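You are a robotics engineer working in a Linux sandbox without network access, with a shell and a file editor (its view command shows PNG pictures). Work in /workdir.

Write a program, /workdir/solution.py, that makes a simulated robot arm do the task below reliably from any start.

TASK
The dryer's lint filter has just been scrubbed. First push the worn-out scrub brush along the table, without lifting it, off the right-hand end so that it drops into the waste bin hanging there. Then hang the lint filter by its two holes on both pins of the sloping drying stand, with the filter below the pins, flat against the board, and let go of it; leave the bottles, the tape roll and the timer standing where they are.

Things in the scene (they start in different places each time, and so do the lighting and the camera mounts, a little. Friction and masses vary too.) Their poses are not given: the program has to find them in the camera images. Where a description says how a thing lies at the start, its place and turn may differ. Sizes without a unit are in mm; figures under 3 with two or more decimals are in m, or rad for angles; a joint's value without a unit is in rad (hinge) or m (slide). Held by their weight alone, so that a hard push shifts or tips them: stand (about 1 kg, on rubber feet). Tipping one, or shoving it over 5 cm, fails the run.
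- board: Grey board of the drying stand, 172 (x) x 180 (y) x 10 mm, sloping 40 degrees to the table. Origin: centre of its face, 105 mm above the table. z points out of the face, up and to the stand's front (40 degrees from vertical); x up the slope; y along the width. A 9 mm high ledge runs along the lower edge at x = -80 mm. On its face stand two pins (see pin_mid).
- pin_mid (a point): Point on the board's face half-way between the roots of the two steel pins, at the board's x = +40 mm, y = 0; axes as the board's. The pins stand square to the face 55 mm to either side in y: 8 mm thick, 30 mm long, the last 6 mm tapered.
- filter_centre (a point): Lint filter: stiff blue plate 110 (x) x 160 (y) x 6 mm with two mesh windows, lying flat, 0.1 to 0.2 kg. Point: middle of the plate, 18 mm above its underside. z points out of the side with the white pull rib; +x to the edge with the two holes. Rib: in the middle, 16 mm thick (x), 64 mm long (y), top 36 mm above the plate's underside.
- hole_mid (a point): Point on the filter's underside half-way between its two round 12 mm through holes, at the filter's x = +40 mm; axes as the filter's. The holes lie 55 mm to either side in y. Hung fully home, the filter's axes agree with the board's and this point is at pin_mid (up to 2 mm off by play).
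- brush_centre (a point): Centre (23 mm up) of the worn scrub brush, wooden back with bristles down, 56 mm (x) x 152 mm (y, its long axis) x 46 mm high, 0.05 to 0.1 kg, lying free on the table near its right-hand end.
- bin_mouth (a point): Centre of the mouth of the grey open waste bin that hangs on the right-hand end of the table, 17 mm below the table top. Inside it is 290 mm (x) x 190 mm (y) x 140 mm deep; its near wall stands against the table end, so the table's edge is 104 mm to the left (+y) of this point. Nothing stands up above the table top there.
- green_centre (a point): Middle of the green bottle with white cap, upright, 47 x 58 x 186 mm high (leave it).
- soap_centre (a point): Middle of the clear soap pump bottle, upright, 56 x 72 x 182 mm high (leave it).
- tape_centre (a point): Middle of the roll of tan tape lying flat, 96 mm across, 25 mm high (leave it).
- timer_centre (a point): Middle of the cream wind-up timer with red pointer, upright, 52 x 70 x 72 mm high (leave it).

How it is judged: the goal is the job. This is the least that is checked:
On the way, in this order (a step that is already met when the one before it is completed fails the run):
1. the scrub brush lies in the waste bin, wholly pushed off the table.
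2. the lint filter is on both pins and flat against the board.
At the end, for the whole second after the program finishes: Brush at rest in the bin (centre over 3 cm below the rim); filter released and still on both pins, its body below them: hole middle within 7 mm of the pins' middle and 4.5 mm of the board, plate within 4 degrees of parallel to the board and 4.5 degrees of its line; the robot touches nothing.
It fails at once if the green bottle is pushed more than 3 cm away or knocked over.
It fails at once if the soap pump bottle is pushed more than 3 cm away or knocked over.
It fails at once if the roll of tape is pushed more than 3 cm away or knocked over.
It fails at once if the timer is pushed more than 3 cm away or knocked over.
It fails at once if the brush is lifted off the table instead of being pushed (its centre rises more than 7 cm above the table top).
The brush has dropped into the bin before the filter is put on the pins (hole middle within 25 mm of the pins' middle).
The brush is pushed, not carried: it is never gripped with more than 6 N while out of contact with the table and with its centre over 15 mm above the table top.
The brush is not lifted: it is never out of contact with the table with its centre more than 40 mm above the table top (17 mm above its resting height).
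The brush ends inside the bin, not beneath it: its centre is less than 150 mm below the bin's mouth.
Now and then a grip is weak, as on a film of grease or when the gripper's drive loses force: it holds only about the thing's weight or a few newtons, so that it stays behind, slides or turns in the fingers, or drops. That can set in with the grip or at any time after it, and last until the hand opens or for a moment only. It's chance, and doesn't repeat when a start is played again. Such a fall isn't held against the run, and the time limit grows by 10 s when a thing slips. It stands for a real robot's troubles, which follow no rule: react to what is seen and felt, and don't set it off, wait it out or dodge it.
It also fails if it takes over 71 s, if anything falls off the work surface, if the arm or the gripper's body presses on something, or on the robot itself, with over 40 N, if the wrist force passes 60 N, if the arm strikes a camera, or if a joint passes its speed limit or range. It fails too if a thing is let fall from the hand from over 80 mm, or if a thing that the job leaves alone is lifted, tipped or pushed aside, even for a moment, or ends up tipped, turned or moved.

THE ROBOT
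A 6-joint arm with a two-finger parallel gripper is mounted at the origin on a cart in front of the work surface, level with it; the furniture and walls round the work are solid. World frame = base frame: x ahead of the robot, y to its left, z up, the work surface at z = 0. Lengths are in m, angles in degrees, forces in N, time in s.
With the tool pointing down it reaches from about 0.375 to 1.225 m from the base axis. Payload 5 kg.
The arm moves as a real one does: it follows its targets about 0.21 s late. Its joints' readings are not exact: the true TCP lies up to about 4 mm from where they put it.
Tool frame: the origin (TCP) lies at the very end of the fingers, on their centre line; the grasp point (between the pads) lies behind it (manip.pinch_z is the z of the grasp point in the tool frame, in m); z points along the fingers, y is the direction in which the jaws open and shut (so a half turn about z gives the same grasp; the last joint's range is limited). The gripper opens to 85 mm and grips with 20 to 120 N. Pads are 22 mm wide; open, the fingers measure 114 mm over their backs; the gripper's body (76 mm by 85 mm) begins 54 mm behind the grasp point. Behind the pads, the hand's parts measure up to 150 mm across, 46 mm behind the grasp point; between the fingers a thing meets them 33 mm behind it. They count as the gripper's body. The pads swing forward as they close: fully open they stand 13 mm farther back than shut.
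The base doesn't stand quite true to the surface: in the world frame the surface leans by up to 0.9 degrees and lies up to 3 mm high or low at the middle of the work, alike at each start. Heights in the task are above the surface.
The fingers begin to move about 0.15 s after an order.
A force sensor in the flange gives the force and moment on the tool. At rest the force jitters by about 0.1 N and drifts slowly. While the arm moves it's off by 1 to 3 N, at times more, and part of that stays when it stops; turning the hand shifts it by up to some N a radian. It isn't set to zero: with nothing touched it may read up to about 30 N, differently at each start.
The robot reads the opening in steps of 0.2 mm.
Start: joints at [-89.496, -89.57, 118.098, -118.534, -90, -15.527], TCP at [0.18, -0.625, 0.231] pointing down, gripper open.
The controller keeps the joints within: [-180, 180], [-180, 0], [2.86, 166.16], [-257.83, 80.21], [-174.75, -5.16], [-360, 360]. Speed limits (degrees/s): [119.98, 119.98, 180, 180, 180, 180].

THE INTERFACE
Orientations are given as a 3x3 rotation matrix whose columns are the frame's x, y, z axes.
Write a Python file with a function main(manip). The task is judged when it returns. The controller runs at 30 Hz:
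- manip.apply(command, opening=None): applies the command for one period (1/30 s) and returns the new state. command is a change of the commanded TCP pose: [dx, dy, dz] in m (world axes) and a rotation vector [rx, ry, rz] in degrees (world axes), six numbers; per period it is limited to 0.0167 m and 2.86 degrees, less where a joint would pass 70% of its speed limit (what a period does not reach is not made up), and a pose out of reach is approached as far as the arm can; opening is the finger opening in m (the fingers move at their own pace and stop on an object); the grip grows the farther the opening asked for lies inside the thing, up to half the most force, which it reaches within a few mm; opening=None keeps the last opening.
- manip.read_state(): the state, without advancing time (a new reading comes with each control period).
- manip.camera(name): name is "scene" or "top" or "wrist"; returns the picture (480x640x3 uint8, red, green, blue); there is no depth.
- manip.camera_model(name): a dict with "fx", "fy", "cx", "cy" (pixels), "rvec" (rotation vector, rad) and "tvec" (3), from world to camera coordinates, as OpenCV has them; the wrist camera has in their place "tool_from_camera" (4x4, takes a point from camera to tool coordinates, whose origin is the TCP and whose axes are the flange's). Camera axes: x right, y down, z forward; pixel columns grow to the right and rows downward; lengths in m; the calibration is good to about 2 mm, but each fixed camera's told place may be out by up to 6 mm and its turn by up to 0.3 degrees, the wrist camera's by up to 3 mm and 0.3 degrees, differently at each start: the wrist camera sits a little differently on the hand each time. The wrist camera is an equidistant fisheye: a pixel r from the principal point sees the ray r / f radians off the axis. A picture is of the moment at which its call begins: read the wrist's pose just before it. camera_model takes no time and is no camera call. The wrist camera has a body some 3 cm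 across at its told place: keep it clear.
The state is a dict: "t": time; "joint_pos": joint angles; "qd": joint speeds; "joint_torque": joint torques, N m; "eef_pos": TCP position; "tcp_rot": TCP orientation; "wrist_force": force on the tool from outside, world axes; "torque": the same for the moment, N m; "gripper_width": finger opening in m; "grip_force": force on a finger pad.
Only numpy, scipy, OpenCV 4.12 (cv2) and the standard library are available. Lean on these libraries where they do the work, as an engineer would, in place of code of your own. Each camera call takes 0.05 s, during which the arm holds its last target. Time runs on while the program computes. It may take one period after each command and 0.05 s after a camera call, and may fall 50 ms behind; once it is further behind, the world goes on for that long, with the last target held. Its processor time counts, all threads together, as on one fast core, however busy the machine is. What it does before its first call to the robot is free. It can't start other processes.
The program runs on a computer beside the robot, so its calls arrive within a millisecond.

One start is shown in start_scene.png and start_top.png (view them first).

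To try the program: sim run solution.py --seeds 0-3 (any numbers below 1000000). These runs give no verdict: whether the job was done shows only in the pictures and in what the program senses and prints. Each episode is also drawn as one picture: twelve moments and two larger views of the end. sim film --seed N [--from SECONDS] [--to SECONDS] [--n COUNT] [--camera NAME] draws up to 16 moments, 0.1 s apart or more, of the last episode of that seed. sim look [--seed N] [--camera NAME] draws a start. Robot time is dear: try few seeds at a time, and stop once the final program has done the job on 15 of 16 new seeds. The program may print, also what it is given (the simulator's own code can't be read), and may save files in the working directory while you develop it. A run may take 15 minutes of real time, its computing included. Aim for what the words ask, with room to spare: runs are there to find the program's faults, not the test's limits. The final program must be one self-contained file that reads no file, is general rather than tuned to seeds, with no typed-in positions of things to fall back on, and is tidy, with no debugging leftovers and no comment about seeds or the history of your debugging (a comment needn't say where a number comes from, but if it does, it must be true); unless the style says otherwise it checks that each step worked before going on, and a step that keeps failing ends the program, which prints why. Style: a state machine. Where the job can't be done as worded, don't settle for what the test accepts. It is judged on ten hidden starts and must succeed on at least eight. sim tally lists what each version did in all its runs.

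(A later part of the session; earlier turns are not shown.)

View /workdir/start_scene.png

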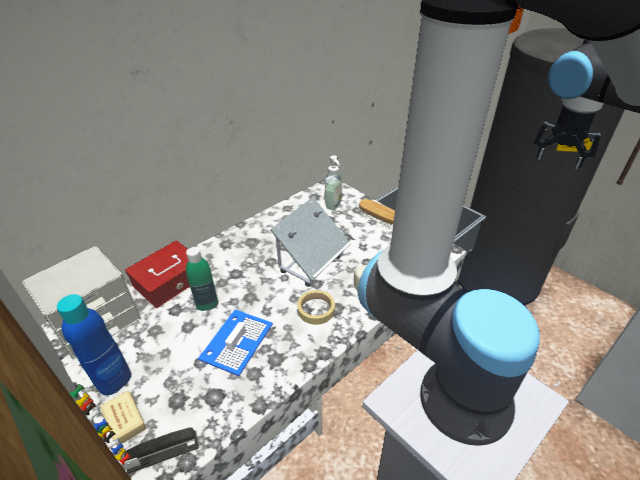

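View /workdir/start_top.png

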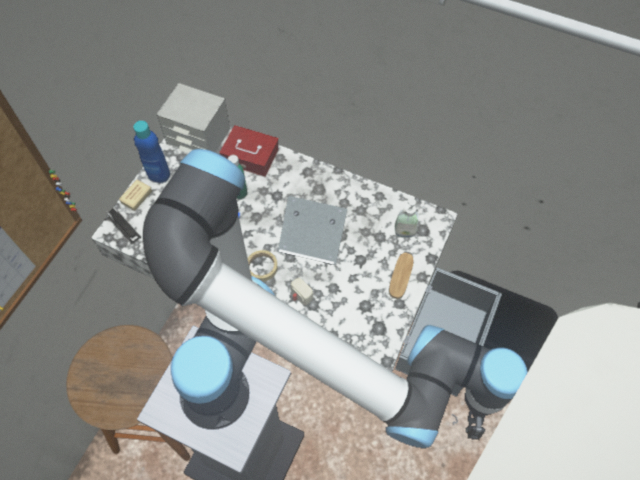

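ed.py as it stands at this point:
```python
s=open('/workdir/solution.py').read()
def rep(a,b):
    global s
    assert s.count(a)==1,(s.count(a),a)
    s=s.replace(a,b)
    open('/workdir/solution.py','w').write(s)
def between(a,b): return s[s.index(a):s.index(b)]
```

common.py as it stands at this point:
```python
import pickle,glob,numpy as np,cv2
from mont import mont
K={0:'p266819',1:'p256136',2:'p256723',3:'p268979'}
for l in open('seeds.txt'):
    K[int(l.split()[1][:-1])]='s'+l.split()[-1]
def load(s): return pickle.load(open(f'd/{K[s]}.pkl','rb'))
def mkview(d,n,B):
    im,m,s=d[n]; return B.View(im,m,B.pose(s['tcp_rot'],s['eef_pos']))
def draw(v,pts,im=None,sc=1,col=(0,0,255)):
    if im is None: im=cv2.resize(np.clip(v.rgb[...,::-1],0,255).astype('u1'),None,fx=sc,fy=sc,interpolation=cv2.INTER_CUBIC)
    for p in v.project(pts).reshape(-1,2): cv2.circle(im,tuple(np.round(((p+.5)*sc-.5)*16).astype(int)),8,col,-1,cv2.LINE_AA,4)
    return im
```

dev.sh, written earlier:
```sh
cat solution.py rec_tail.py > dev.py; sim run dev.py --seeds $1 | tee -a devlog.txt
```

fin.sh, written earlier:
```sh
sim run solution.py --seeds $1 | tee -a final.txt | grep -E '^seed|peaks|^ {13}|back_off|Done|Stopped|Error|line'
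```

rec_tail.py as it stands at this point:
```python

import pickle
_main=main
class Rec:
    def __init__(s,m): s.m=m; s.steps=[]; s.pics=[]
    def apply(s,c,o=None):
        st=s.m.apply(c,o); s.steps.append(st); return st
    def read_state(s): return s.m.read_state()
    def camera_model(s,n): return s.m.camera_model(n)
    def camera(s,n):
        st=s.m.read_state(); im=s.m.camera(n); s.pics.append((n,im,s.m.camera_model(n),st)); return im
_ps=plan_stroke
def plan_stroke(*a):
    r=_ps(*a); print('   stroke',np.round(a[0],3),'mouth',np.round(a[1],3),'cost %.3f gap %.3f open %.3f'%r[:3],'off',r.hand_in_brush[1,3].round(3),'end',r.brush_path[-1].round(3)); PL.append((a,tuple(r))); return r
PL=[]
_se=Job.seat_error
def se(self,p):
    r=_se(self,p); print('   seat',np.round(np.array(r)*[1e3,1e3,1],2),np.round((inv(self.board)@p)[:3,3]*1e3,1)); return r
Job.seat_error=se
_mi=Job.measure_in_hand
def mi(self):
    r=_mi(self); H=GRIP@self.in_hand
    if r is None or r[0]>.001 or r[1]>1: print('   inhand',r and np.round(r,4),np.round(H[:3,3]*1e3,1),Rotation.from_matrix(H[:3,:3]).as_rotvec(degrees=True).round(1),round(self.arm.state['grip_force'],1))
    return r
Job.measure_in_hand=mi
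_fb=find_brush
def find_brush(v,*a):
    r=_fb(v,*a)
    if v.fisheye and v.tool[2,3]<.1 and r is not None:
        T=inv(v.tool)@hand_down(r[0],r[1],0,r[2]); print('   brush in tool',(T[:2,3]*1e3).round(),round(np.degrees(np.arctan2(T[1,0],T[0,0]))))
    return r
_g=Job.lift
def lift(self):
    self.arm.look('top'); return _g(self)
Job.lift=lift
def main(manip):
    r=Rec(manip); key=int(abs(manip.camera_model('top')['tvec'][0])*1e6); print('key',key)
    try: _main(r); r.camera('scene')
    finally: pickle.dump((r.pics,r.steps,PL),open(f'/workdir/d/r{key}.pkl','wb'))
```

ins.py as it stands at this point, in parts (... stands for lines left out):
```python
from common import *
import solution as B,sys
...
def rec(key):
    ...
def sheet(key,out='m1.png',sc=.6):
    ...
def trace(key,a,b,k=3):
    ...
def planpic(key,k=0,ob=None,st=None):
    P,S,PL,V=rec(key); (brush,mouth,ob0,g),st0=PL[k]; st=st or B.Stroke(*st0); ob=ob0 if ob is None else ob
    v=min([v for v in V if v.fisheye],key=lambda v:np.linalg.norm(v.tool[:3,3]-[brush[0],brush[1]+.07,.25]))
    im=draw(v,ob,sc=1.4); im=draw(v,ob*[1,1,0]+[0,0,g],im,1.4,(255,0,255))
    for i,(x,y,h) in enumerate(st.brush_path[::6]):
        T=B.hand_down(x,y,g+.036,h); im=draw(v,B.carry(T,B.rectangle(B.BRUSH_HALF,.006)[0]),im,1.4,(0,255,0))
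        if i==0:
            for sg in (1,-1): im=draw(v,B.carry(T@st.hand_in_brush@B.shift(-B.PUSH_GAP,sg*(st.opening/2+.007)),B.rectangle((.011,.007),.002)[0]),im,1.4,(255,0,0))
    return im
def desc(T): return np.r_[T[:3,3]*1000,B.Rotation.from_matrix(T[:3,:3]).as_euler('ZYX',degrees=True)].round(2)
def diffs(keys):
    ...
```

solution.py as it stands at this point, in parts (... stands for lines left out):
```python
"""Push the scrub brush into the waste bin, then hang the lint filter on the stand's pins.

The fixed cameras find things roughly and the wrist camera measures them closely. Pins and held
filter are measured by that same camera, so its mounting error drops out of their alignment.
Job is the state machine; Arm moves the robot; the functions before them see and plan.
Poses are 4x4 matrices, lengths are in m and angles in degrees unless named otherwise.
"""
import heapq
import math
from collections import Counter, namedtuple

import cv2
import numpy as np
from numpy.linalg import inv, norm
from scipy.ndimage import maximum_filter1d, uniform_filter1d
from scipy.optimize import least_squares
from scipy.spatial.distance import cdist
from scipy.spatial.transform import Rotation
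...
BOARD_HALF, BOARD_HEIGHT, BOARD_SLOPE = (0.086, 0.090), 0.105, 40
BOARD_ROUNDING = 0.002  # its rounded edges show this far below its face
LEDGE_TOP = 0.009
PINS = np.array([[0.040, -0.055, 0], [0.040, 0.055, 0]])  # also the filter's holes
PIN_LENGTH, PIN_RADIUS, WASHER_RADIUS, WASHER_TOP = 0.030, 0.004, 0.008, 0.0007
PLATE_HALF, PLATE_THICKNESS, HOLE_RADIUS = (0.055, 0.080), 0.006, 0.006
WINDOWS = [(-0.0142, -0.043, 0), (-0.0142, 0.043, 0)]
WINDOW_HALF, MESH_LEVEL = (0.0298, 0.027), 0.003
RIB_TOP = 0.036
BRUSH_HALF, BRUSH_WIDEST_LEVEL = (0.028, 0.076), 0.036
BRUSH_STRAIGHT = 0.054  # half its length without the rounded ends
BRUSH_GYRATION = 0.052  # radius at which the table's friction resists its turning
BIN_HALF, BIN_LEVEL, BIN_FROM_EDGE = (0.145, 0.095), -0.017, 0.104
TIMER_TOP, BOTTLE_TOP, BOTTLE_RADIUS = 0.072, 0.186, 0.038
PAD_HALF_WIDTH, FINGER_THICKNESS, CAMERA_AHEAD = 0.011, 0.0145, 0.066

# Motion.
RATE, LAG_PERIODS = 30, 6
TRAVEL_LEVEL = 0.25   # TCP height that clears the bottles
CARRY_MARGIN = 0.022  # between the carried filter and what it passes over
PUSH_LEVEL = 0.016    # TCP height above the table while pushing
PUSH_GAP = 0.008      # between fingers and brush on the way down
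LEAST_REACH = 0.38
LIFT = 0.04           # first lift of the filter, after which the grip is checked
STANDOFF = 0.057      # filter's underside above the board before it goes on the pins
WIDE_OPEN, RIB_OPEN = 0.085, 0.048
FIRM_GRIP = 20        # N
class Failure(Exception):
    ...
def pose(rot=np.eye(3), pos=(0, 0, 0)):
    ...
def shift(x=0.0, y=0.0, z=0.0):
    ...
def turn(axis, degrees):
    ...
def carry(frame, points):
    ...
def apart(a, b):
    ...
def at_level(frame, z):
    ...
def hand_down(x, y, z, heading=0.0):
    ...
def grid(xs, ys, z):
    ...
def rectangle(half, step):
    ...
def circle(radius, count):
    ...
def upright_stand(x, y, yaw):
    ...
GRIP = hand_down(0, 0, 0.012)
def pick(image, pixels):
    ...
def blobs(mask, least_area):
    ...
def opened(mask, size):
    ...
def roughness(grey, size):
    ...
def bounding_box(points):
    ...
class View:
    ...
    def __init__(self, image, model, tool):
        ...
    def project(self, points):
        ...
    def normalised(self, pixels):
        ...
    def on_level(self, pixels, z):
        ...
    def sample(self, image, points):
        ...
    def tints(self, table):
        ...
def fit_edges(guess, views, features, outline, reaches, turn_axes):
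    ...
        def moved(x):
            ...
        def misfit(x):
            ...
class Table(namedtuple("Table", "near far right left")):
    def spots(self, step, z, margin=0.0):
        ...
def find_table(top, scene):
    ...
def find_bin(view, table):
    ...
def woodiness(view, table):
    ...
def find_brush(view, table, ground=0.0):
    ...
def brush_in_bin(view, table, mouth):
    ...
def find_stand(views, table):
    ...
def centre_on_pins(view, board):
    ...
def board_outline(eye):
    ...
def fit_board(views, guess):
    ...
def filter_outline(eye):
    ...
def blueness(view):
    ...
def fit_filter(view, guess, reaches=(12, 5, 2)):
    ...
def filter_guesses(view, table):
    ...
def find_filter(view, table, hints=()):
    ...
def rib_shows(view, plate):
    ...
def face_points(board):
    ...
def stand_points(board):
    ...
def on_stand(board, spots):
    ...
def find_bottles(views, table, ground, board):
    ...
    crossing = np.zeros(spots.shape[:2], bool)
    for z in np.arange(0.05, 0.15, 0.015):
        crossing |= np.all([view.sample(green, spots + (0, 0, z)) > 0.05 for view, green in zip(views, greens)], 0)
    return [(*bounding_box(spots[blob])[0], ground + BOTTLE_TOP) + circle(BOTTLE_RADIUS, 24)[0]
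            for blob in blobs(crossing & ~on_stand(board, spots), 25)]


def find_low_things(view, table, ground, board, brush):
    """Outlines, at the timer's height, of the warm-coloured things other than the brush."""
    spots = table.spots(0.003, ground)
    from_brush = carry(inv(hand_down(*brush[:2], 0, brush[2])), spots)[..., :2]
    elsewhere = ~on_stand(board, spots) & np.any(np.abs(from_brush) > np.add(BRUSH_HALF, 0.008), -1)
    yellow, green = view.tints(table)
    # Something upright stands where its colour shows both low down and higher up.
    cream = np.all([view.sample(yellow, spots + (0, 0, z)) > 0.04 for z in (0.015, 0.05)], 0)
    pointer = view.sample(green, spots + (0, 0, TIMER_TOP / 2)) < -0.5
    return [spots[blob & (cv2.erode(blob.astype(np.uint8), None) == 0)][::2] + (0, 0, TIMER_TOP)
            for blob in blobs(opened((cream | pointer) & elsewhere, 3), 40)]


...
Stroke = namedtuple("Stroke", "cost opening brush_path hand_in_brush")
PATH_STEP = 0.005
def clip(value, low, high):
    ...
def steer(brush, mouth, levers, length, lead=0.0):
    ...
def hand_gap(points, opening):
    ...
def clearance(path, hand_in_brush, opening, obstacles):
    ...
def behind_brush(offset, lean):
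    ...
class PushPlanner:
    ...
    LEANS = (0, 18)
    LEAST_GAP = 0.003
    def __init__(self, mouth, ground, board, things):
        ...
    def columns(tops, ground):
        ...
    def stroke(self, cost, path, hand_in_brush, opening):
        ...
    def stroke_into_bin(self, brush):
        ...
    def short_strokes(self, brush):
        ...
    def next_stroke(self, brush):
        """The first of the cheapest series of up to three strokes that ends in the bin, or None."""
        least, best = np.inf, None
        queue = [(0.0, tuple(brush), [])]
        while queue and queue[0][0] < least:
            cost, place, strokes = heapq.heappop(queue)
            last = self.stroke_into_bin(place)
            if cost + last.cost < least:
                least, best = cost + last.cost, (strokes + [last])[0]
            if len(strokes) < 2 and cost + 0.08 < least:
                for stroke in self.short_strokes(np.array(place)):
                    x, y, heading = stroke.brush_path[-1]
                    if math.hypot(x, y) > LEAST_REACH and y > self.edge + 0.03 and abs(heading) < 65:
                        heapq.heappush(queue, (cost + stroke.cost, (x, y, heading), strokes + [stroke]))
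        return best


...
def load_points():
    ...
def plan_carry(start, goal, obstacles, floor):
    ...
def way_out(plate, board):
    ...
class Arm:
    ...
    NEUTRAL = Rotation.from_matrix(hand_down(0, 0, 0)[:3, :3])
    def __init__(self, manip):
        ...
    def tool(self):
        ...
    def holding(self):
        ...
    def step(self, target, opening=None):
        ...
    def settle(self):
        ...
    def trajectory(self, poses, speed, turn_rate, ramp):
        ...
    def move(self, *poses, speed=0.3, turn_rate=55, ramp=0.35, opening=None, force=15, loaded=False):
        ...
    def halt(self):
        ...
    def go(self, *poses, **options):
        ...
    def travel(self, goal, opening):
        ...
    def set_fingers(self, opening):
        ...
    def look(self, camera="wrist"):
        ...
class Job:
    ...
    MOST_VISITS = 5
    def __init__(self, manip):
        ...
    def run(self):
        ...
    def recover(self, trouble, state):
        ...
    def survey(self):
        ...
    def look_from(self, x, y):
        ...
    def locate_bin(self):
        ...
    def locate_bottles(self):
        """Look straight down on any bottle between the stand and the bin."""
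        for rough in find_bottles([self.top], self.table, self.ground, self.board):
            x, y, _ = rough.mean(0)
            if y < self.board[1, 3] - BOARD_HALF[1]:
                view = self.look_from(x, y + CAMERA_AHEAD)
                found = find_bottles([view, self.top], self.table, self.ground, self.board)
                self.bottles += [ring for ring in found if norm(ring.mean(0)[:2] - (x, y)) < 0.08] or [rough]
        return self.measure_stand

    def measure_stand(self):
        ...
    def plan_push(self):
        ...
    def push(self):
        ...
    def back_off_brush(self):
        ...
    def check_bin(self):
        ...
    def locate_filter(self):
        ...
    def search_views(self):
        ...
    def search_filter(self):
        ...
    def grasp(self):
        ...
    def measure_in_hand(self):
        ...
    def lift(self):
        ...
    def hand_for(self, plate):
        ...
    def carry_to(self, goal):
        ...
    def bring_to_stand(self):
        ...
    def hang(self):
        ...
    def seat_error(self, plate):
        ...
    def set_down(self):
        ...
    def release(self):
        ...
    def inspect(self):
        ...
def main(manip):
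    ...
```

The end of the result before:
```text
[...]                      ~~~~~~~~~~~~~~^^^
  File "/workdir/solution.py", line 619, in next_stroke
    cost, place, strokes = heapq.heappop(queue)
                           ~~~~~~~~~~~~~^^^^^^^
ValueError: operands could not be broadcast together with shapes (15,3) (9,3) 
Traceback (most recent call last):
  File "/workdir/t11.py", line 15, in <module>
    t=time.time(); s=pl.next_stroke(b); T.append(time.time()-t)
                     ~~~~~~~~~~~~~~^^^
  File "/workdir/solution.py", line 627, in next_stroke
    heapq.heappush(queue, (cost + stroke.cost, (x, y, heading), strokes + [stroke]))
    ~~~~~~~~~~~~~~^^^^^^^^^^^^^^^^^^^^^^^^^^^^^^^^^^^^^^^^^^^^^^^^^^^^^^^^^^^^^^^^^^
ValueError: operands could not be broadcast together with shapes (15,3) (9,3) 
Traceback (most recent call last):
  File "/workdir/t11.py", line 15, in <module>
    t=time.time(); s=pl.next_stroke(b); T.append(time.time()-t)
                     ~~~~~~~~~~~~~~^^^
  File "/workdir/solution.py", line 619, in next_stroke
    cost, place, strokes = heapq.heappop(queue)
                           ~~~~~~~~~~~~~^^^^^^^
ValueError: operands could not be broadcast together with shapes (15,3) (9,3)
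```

```bash
cd /workdir; python3 - <<'E'
from ed import *
rep("import heapq\n","")
rep("queue = [(0.0, tuple(brush), [])]","queue = [(0.0, brush, [])]")
rep("heapq.heappop(queue)","queue.pop(0)")
rep("self.short_strokes(np.array(place))","self.short_strokes(place)")
rep('''                        heapq.heappush(queue, (cost + stroke.cost, (x, y, heading), strokes + [stroke]))
''','''                        queue.append((cost + stroke.cost, stroke.brush_path[-1], strokes + [stroke]))
                queue.sort(key=lambda entry: entry[0])
''')
E
for i in 1 2 3 4; do OMP_NUM_THREADS=1 python3 t11.py $i > o$i.txt & done; wait; cat o?.txt
```

```text
[((1, False), 131), ((1, True), 14), ((2, False), 1), ((2, True), 4)] time [0.01 0.06 0.38] miss [0.007 0.022 0.061]
none [ 0.576 -0.234 30.991] [ 0.693 -0.286  0.186] [ 0.683 -0.036] [ 0.446 -0.031  0.072]
tight 0.005 [ 0.462 -0.168 -3.009]
[((-1, False), 1), ((1, False), 127), ((1, True), 19), ((2, True), 2), ((3, False), 1)] time [0.01 0.07 1.22] miss [0.006 0.017 0.076]
none [ 0.595 -0.277 40.675] [ 0.683 -0.34   0.186] [0.628 0.041] [ 0.436 -0.031  0.072]
none [ 0.587 -0.246 13.718] [ 0.673 -0.332  0.186] [0.64  0.023] [0.486 0.027 0.072]
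[((-1, False), 2), ((1, False), 128), ((1, True), 17), ((2, True), 2), ((3, False), 1)] time [0.01 0.08 0.9 ] miss [0.005 0.023 0.065]
none [ 0.597 -0.228 26.912] [ 0.7   -0.31   0.186] [ 0.657 -0.024] [ 0.513 -0.037  0.072]
none [ 0.577 -0.238 29.457] [ 0.688 -0.304  0.186] [ 0.659 -0.074] [0.483 0.033 0.072]
[((-1, False), 2), ((1, False), 126), ((1, True), 17), ((2, False), 1), ((2, True), 3), ((3, True), 1)] time [0.01 0.07 1.13] miss [0.005 0.019 0.064]
```

```bash
cd /workdir; python3 - <<'E'
s=open('rec_tail.py').read()
a=s.index("_ps=plan_stroke"); b=s.index("PL=[]")
s=s[:a]+'''_ps=PushPlanner.next_stroke
def ns(self,brush):
    r=_ps(self,brush)
    if r:
        print('   stroke',np.round(brush,3),'mouth',np.round(self.mouth,3),'cost %.3f open %.3f'%r[:2],'gaps',[round(clearance(r.brush_path,r.hand_in_brush,r.opening,o)*1e3,0) for o,_ in self.obstacles],'hand',r.hand_in_brush[:2,3].round(3),'lean',r.hand_in_brush[0,2].round(2),'end',r.brush_path[-1].round(3))
        o=self.obstacles[1][0]; PL.append(((brush,self.mouth,o[:len(o)//2]+(0,0,.013),-.003),tuple(r)))
    return r
PushPlanner.next_stroke=ns
'''+s[b:]
open('rec_tail.py','w').write(s)
E
sed -i 's/brush\[1\]+.07/brush[1]+.066/' ins.py
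sh dev.sh 205,207,17,21 | grep -E '^seed.*s\)|^seed.*s,|peaks|key|stroke|brush|^ {13}|Done|Stop|Err|line|bottles|measure' ; python3 - <<'E'
from ins import *
ks=[262306,266354,251997,294591]; diffs(ks)
o=[]
for k in ks:
    P,S,PL,V=rec(k); o+=[cv2.resize(planpic(k),(640,480)),P[3][1][...,::-1],([p for p in P if p[3]['eef_pos'][2]<.03 and p[0]=='wrist'])[0][1][...,::-1]]
cv2.imwrite('m1.png',mont(o,3))
E
```

View /workdir/m1.png

View /workdir/m2.png

```text
seed 205: ran (38.63 s, 0.23 s of it while the program computed)
  peaks (forces smoothed over 0.04 s; joint_speed as a share of its limit): {'wrist_N': 11.63, 'joint_speed': 0.47}
    key 262306
      2.6 s  locate_bottles
      4.2 s  measure_stand
       stroke [ 0.566 -0.172 21.801] mouth [ 0.486 -0.52  -0.017] cost 0.005 open 0.075 gaps [np.float64(19.0), np.float64(45.0)] hand [-0.045  0.   ] lean -0.31 end [  0.482  -0.463 -11.612]
       brush in tool [46. -2.] -1
       brush in tool [45. -2.] -1
       brush in tool [45. -1.] -1
             holes 2.1 mm from the pins' axes and 0.1 mm from the board, plate turned 0.1 degrees
    Done: the brush is in the bin and the filter hangs on both pins.
seed 207: ran (35.45 s, 0.18 s of it while the program computed)
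  peaks (forces smoothed over 0.04 s; joint_speed as a share of its limit): {'wrist_N': 9.25, 'joint_speed': 0.44}
    key 266354
      2.5 s  locate_bottles
      4.0 s  measure_stand
       stroke [  0.523  -0.288 -14.744] mouth [ 0.512 -0.522 -0.017] cost 0.007 open 0.075 gaps [np.float64(9.0), np.float64(47.0)] hand [-0.045  0.   ] lean -0.31 end [ 0.511 -0.468 -3.021]
       brush in tool [46.  2.] -1
             holes 2.1 mm from the pins' axes and 0.2 mm from the board, plate turned 0.2 degrees
    Done: the brush is in the bin and the filter hangs on both pins.
seed 17: ran (45.68 s, 0.15 s of it while the program computed)
  peaks (forces smoothed over 0.04 s; joint_speed as a share of its limit): {'wrist_N': 10.18, 'joint_speed': 0.39}
    key 251997
      2.5 s  locate_bottles
      4.2 s  measure_stand
       stroke [ 0.517 -0.215 -3.18 ] mouth [ 0.5   -0.52  -0.017] cost 0.133 open 0.000 gaps [np.float64(6.0), np.float64(66.0)] hand [-0.045  0.045] lean -0.31 end [ 0.525 -0.249 25.002]
     14.1 s  back_off_brush
       stroke [ 0.524 -0.249 23.963] mouth [ 0.5   -0.52  -0.017] cost 0.005 open 0.075 gaps [np.float64(11.0), np.float64(37.0)] hand [-0.045  0.   ] lean -0.31 end [ 0.498 -0.462 -5.564]
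       brush in tool [45. -1.] -1
       brush in tool [45. -1.] -1
             holes 1.9 mm from the pins' axes and 0.4 mm from the board, plate turned 0.5 degrees
    Done: the brush is in the bin and the filter hangs on both pins.
seed 21: ran (14.46 s, 1.46 s of it while the program computed)
  peaks (forces smoothed over 0.04 s; joint_speed as a share of its limit): {'wrist_N': 1.35, 'joint_speed': 0.43}
    key 294591
      2.5 s  locate_bottles
      4.3 s  measure_stand
             there is no room to push the brush
             there is no room to push the brush
             there is no room to push the brush
             there is no room to push the brush
             there is no room to push the brush
    Stopped: plan_push keeps failing: there is no room to push the brush.
Traceback (most recent call last):
  File "<stdin>", line 5, in <module>
  File "/workdir/ins.py", line 17, in planpic
    P,S,PL,V=rec(key); (brush,mouth,ob0,g),st0=PL[k]; st=st or B.Stroke(*st0); ob=ob0 if ob is None else ob
                                               ~~^^^
IndexError: list index out of range
```

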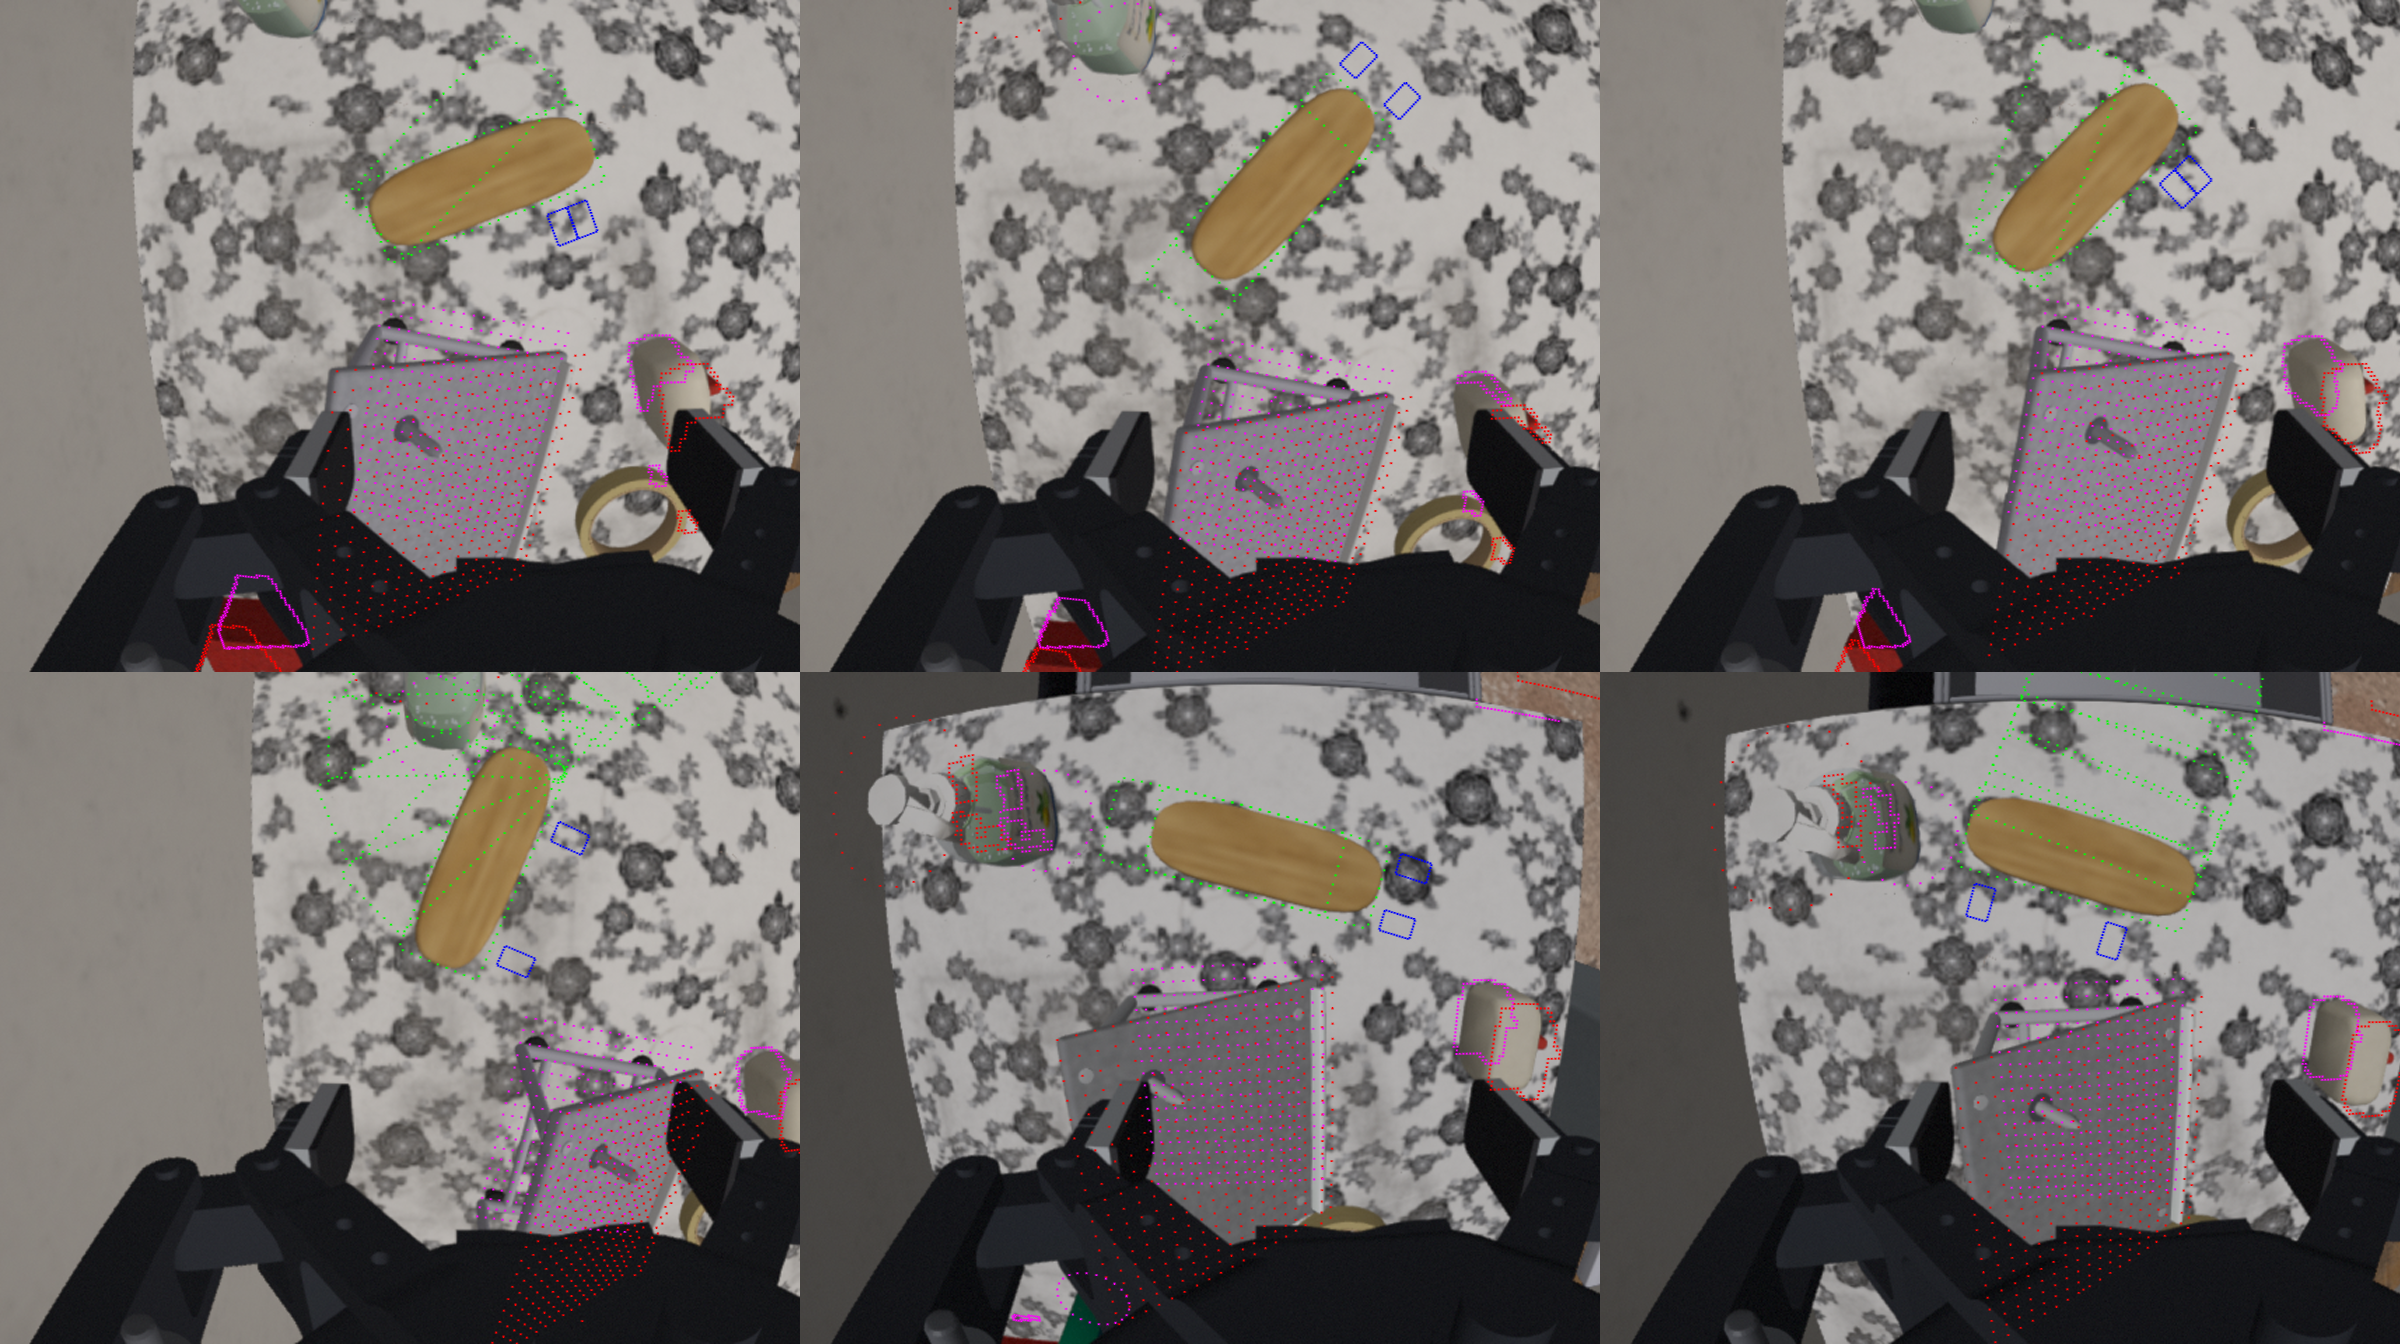

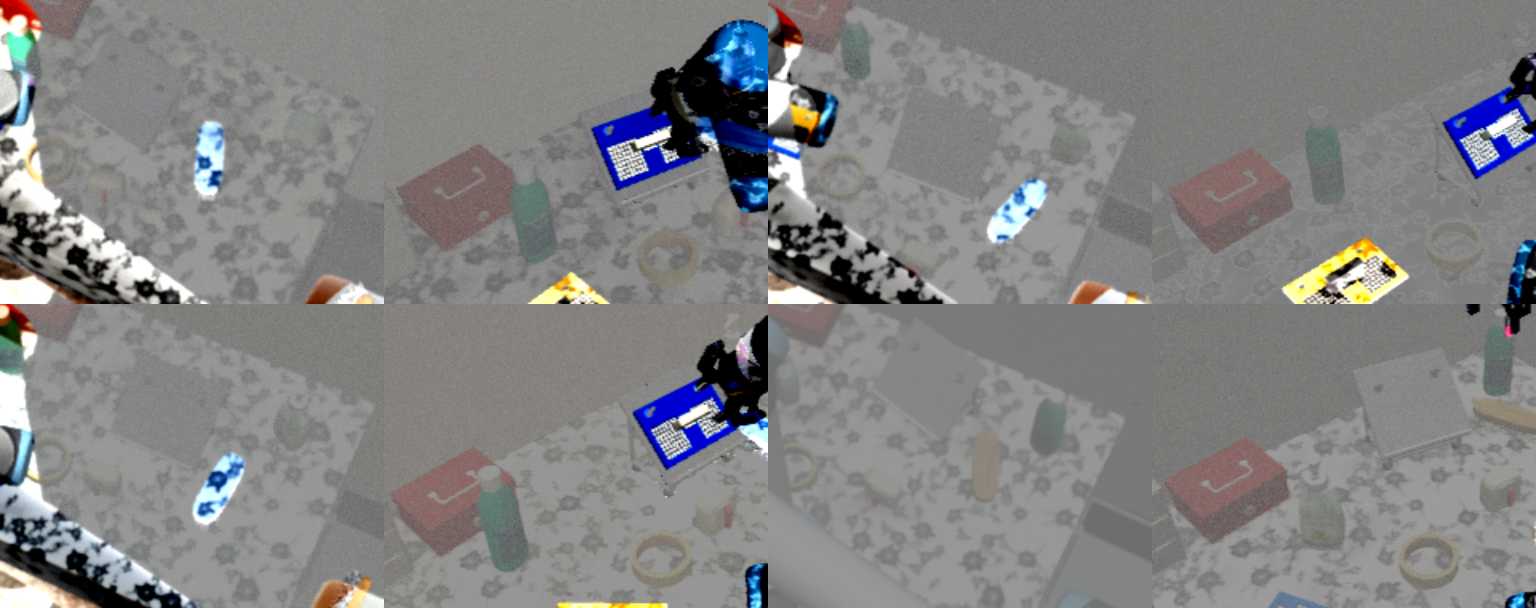

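```bash
cd /workdir; cat > t12.py <<'E'
from ins import *
o=[]
for k in [262306,266354,251997,294591]:
    P,S,PL,V=rec(k); tb=B.find_table(V[0],V[1]); b=B.find_stand(V[:2],tb)
    r=B.find_bottles([V[3],V[0]],tb,0,b); print(k,[x.mean(0)*1e3 for x in r],[x.mean(0)*1e3 for x in B.find_bottles([V[0]],tb,0,b)],V[3].eye*1e3)
    for v in (V[3],V[6]):
        o.append(draw(v,np.vstack([x-(0,0,z) for x in r for z in (.186,.1)])))
cv2.imwrite('m1.png',mont(o,4))
E
python3 t12.py
```

View /workdir/m1.png

```text
262306 [array([ 693.01, -330.45,  186.  ])] [array([ 671.84, -315.12,  186.  ]), array([563.46, 210.76, 186.  ])] [ 688.16 -315.96  391.89]
266354 [array([ 686.86, -340.2 ,  186.  ])] [array([662.82, 127.29, 186.  ]), array([ 660.74, -325.91,  186.  ])] [ 676.99 -326.86  391.92]
251997 [array([ 677.06, -307.76,  186.  ])] [array([ 670.09, -288.74,  186.  ])] [ 686.37 -289.6   391.92]
294591 [array([ 700., -290.,  186.])] [array([ 701.23, -288.15,  186.  ]), array([559.92, 205.44, 186.  ])] [ 717.43 -289.1   391.91]
```

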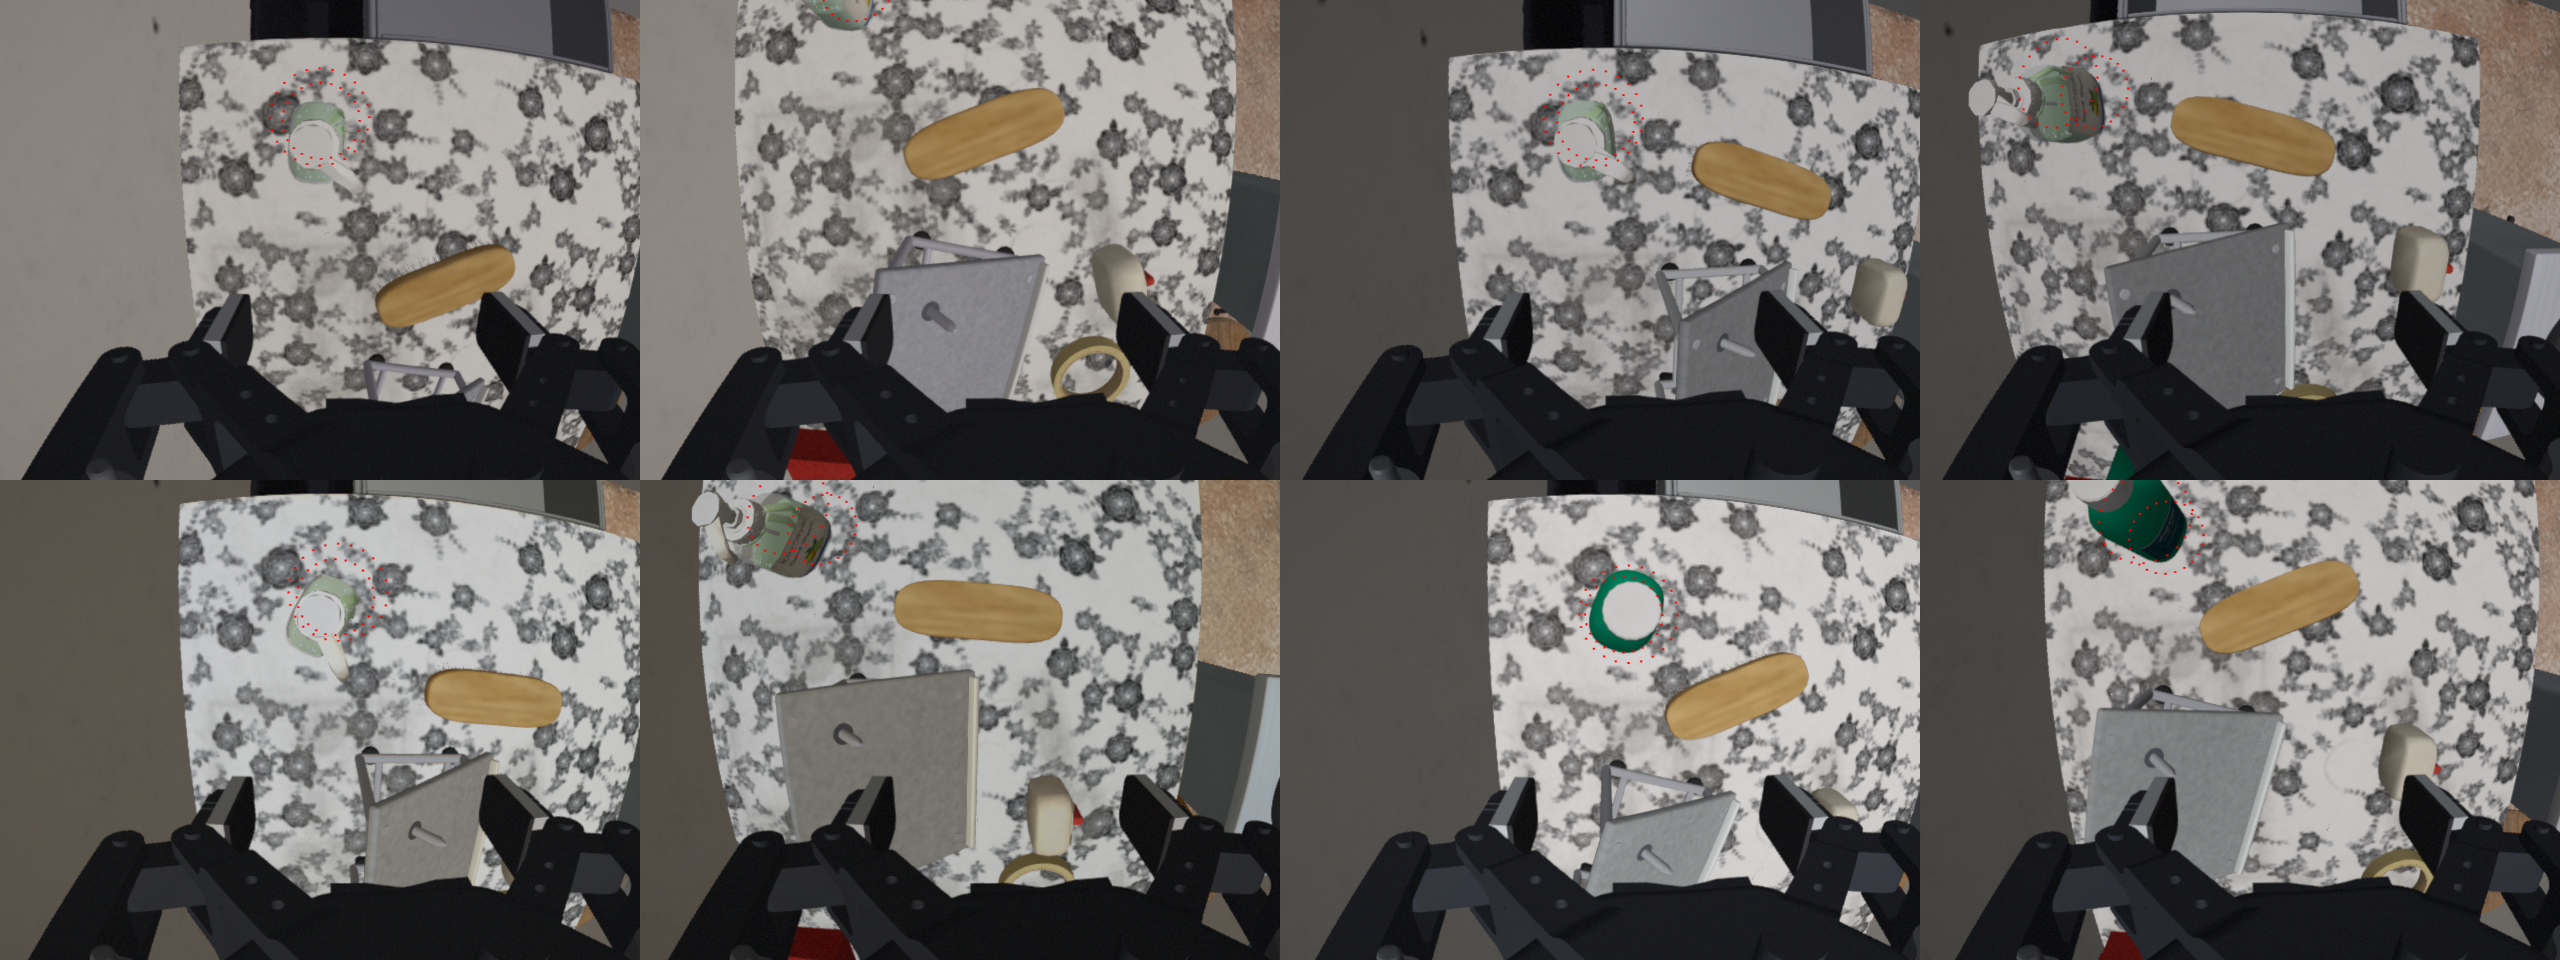

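```bash
cd /workdir; python3 - <<'E'
from ed import *
rep('''def find_low_things(''','''def bottle_outline(view, table, x, y):
    """The outline of a bottle near (x, y), at its top's height, from a picture taken right above it."""
    near = np.arange(-0.07, 0.07, 0.002)
    spots = grid(x + near, y + near, BOTTLE_SHOULDER)
    parts = blobs(view.sample(view.tints(table)[1], spots) > 0.05, 15)
    if not parts:
        return None
    hull = cv2.convexHull(cv2.findNonZero(np.any(parts, 0).astype(np.uint8)))
    body = cv2.fillConvexPoly(np.zeros(spots.shape[:2], np.uint8), hull, 1)
    rim = spots[cv2.dilate(body, None) > body][::3]
    return rim + (0, 0, BOTTLE_TOP - BOTTLE_SHOULDER) if bounding_box(rim)[1][0] > 0.04 else None


def find_low_things(''')
rep("TIMER_TOP, BOTTLE_TOP, BOTTLE_RADIUS = 0.072, 0.186, 0.038","TIMER_TOP, BOTTLE_TOP, BOTTLE_SHOULDER, BOTTLE_RADIUS = 0.072, 0.186, 0.095, 0.038")
rep('''                view = self.look_from(x, y + CAMERA_AHEAD)
                found = find_bottles([view, self.top], self.table, self.ground, self.board)
                self.bottles += [ring for ring in found if norm(ring.mean(0)[:2] - (x, y)) < 0.08] or [rough]
''','''                outline = bottle_outline(self.look_from(x, y + CAMERA_AHEAD), self.table, x, y)
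                self.bottles.append(rough if outline is None else outline)
''')
E
cat > t12.py <<'E'
from ins import *
o=[]
for k in [262306,266354,251997,294591]:
    P,S,PL,V=rec(k); tb=B.find_table(V[0],V[1]); b=B.find_stand(V[:2],tb); b=B.fit_board(V[4:6],B.fit_board([V[4]],B.centre_on_pins(V[4],b)));g=b[2,3]-.105
    x,y,_=min([r.mean(0) for r in B.find_bottles([V[0]],tb,0,b)],key=lambda c:c[1])
    r=B.bottle_outline(V[3],tb,x,y); print(k,B.bounding_box(r)[0]*1e3,B.bounding_box(r)[1]*1e3,len(r))
    br=B.find_brush(V[6],tb,g); pl=B.PushPlanner(B.find_bin(V[2],tb),g,b,np.vstack([r,*B.find_low_things(V[6],tb,g,b,br)])); s=pl.next_stroke(br)
    print(s and (s.cost,s.opening,s.hand_in_brush[:2,3],s.hand_in_brush[0,2],[B.clearance(s.brush_path,s.hand_in_brush,s.opening,p) for p,_ in pl.obstacles]))
    for v in (V[3],V[6]): o.append(draw(v,np.vstack([r-(0,0,z) for z in (.186,.09)])))
cv2.imwrite('m1.png',mont(o,4))
E
python3 t12.py
```

View /workdir/m1.png

```text
262306 [ 693.84 -311.12] [44. 60.] 35
(0.005399999999999999, 0.075, array([-0.04,  0.  ]), np.float64(-0.30901699437494745), [np.float64(0.018598852079074385), np.float64(0.05858917012069559)])
266354 [ 691.74 -322.91] [42. 62.] 35
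(np.float64(0.007258124066536103), 0.075, array([-0.04,  0.  ]), np.float64(-0.30901699437494745), [np.float64(0.009212996385748217), np.float64(0.06546421767180599)])
251997 [ 688.09 -288.74] [44.72 62.61] 40
(np.float64(0.13339759293669107), 0.0, array([-0.04,  0.04]), np.float64(-0.30901699437494745), [np.float64(0.006000100295561939), np.float64(0.08073651159784609)])
294591 [ 702.23 -292.15] [58. 64.] 41
(np.float64(0.04660999285252537), 0.075, array([-0.04,  0.  ]), np.float64(-0.30901699437494745), [np.float64(0.014999288367573152), np.float64(0.012587398760441751)])
```

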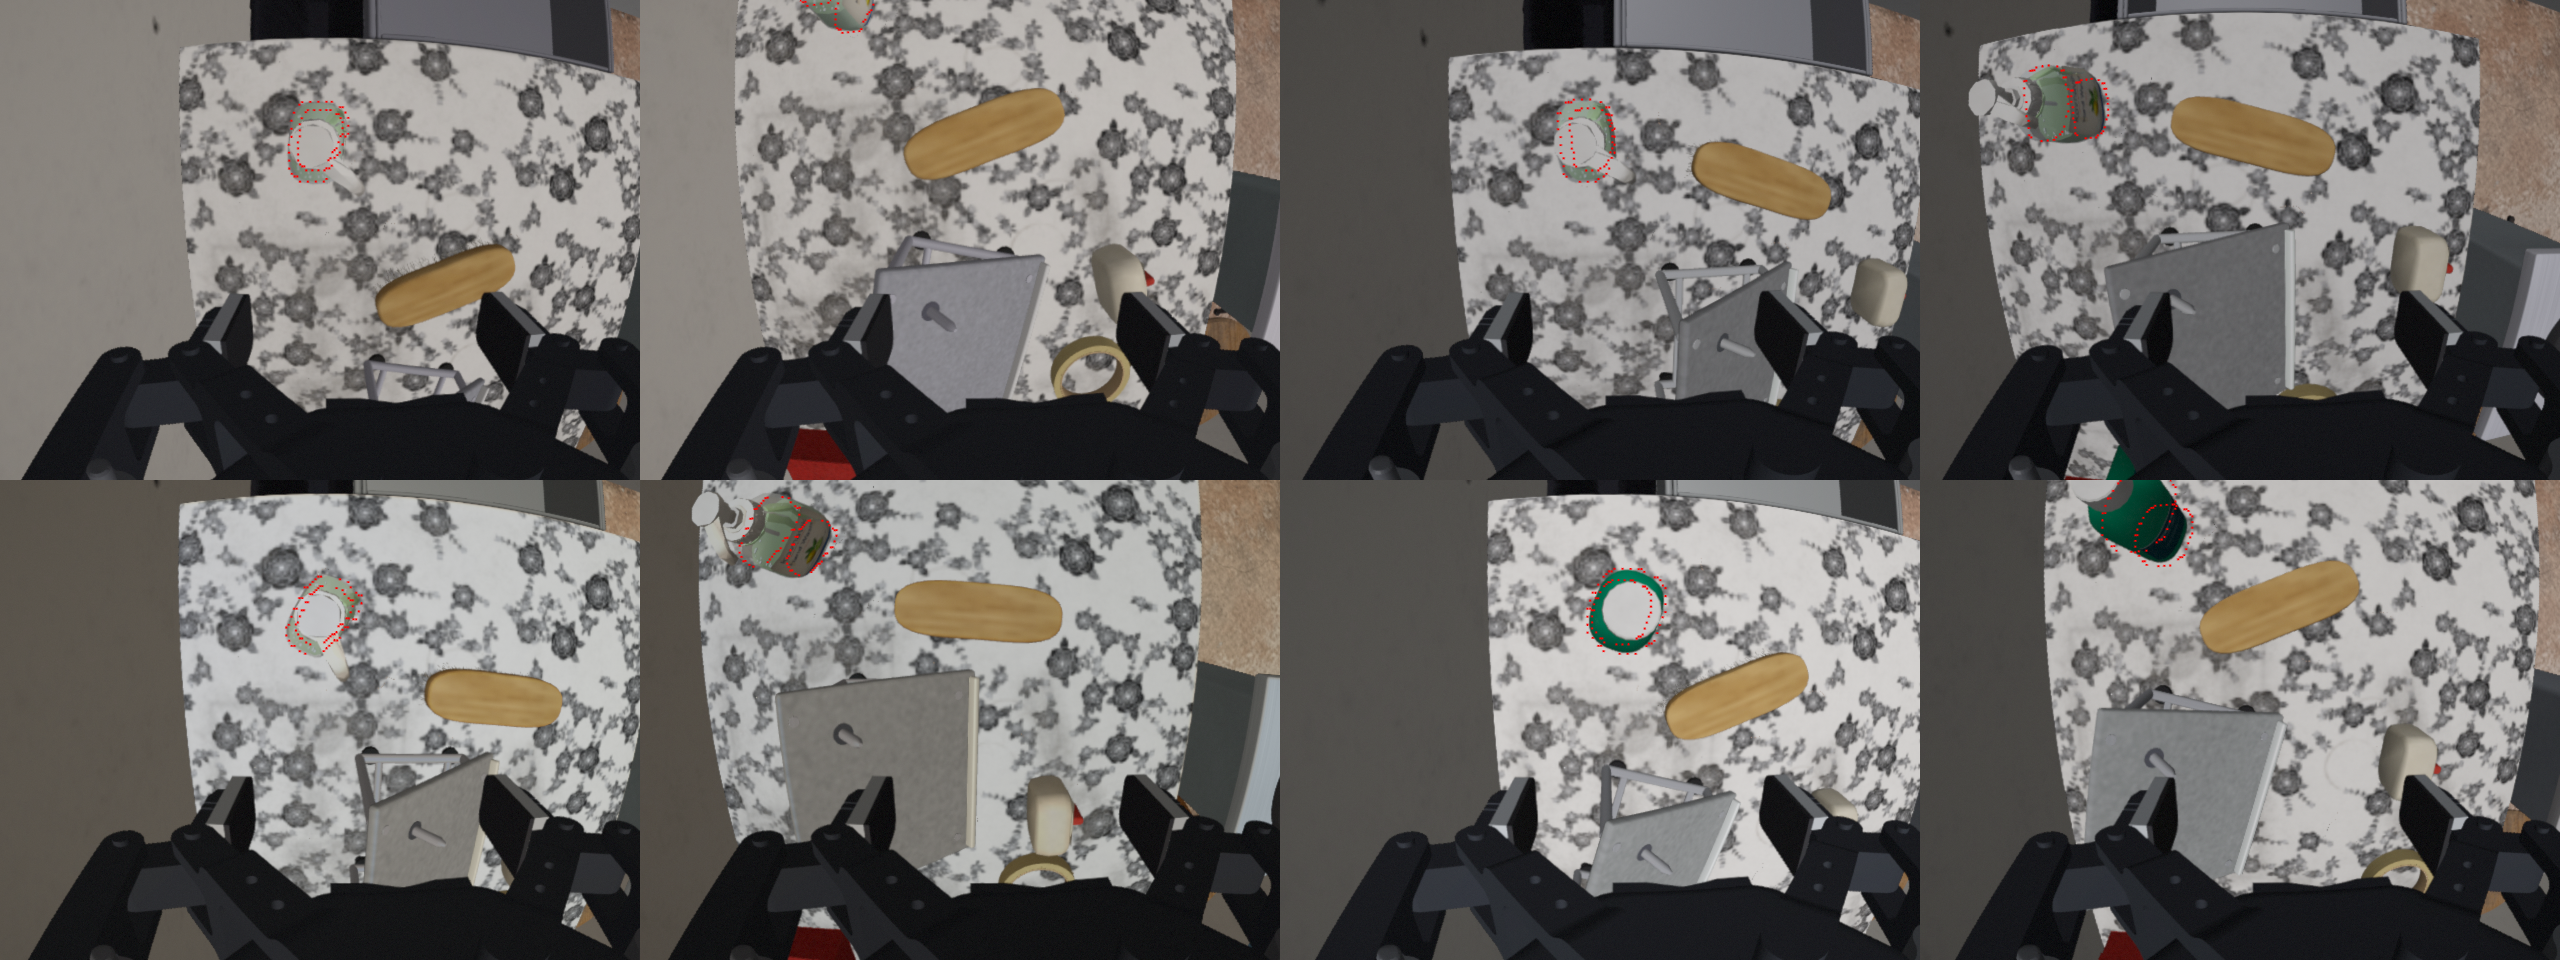

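```bash
cd /workdir; python3 - <<'E'
from ed import *
rep('''    body = cv2.fillConvexPoly(np.zeros(spots.shape[:2], np.uint8), hull, 1)
''','''    body = cv2.dilate(cv2.fillConvexPoly(np.zeros(spots.shape[:2], np.uint8), hull, 1), None)
''')
E
python3 - <<'E'
from common import *
import solution as B
print([len([r for r in B.find_bottles([v[0]],tb,0,b) if r.mean(0)[1]<b[1,3]-.09]) for s in range(24) for v in [[mkview(load(s)[0],n,B) for n in ('top','scene')]] for tb in [B.find_table(*v)] for b in [B.find_stand(v,tb)]])
E
awk 'length>118{print FNR": "length}' solution.py; sh dev.sh 21 | grep -E '^seed|peaks|stroke|brush|Done|Stop|Err'; python3 -c "
from ins import *
diffs([294591])"; sh fin.sh 300-303
```

View /workdir/m2.png

```text
[1, 1, 1, 1, 1, 1, 1, 1, 1, 1, 1, 1, 1, 1, 1, 1, 1, 1, 1, 1, 1, 1, 1, 1]
seed 21: ran (39.78 s, 0.17 s of it while the program computed)
  peaks (forces smoothed over 0.04 s; joint_speed as a share of its limit): {'wrist_N': 7.51, 'joint_speed': 0.43}
       stroke [ 0.59  -0.217 22.62 ] mouth [ 0.498 -0.528 -0.017] cost 0.067 open 0.075 gaps [np.float64(15.0), np.float64(11.0)] hand [-0.045  0.   ] lean -0.31 end [  0.493  -0.471 -16.356]
       brush in tool [44. -1.] -2
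       brush in tool [43. -1.] -1
       brush in tool [43. -1.] -1
    Done: the brush is in the bin and the filter hangs on both pins.
seed 21 drawn, picture: /workdir/pics/film_66_21.png
seed 300: ran (38.72 s, 0.27 s of it while the program computed)
  peaks (forces smoothed over 0.04 s; joint_speed as a share of its limit): {'wrist_N': 9.72, 'joint_speed': 0.46}
             holes 1.9 mm from the pins' axes and 0.2 mm from the board, plate turned 0.3 degrees
    Done: the brush is in the bin and the filter hangs on both pins.
seed 301: ran (9.9 s, 0.22 s of it while the program computed)
  peaks (forces smoothed over 0.04 s; joint_speed as a share of its limit): {'wrist_N': 1.29, 'joint_speed': 0.33}
             the stand's pins are not seen
             the stand's pins are not seen
             the stand's pins are not seen
             the stand's pins are not seen
             the stand's pins are not seen
    Stopped: measure_stand keeps failing: the stand's pins are not seen.
seed 302: ran (14.44 s, 1.66 s of it while the program computed)
  peaks (forces smoothed over 0.04 s; joint_speed as a share of its limit): {'wrist_N': 1.5, 'joint_speed': 0.4}
             there is no room to push the brush
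             there is no room to push the brush
             there is no room to push the brush
             there is no room to push the brush
             there is no room to push the brush
    Stopped: plan_push keeps failing: there is no room to push the brush.
seed 303: ran (36.88 s, 0.29 s of it while the program computed)
  peaks (forces smoothed over 0.04 s; joint_speed as a share of its limit): {'wrist_N': 9.58, 'joint_speed': 0.43}
             holes 2.0 mm from the pins' axes and 0.6 mm from the board, plate turned 0.7 degrees
    Done: the brush is in the bin and the filter hangs on both pins.
seed 300 drawn, picture: /workdir/pics/film_70_300.png
seed 301 drawn, picture: /workdir/pics/film_70_301.png
seed 302 drawn, picture: /workdir/pics/film_70_302.png
seed 303 drawn, picture: /workdir/pics/film_70_303.png
```

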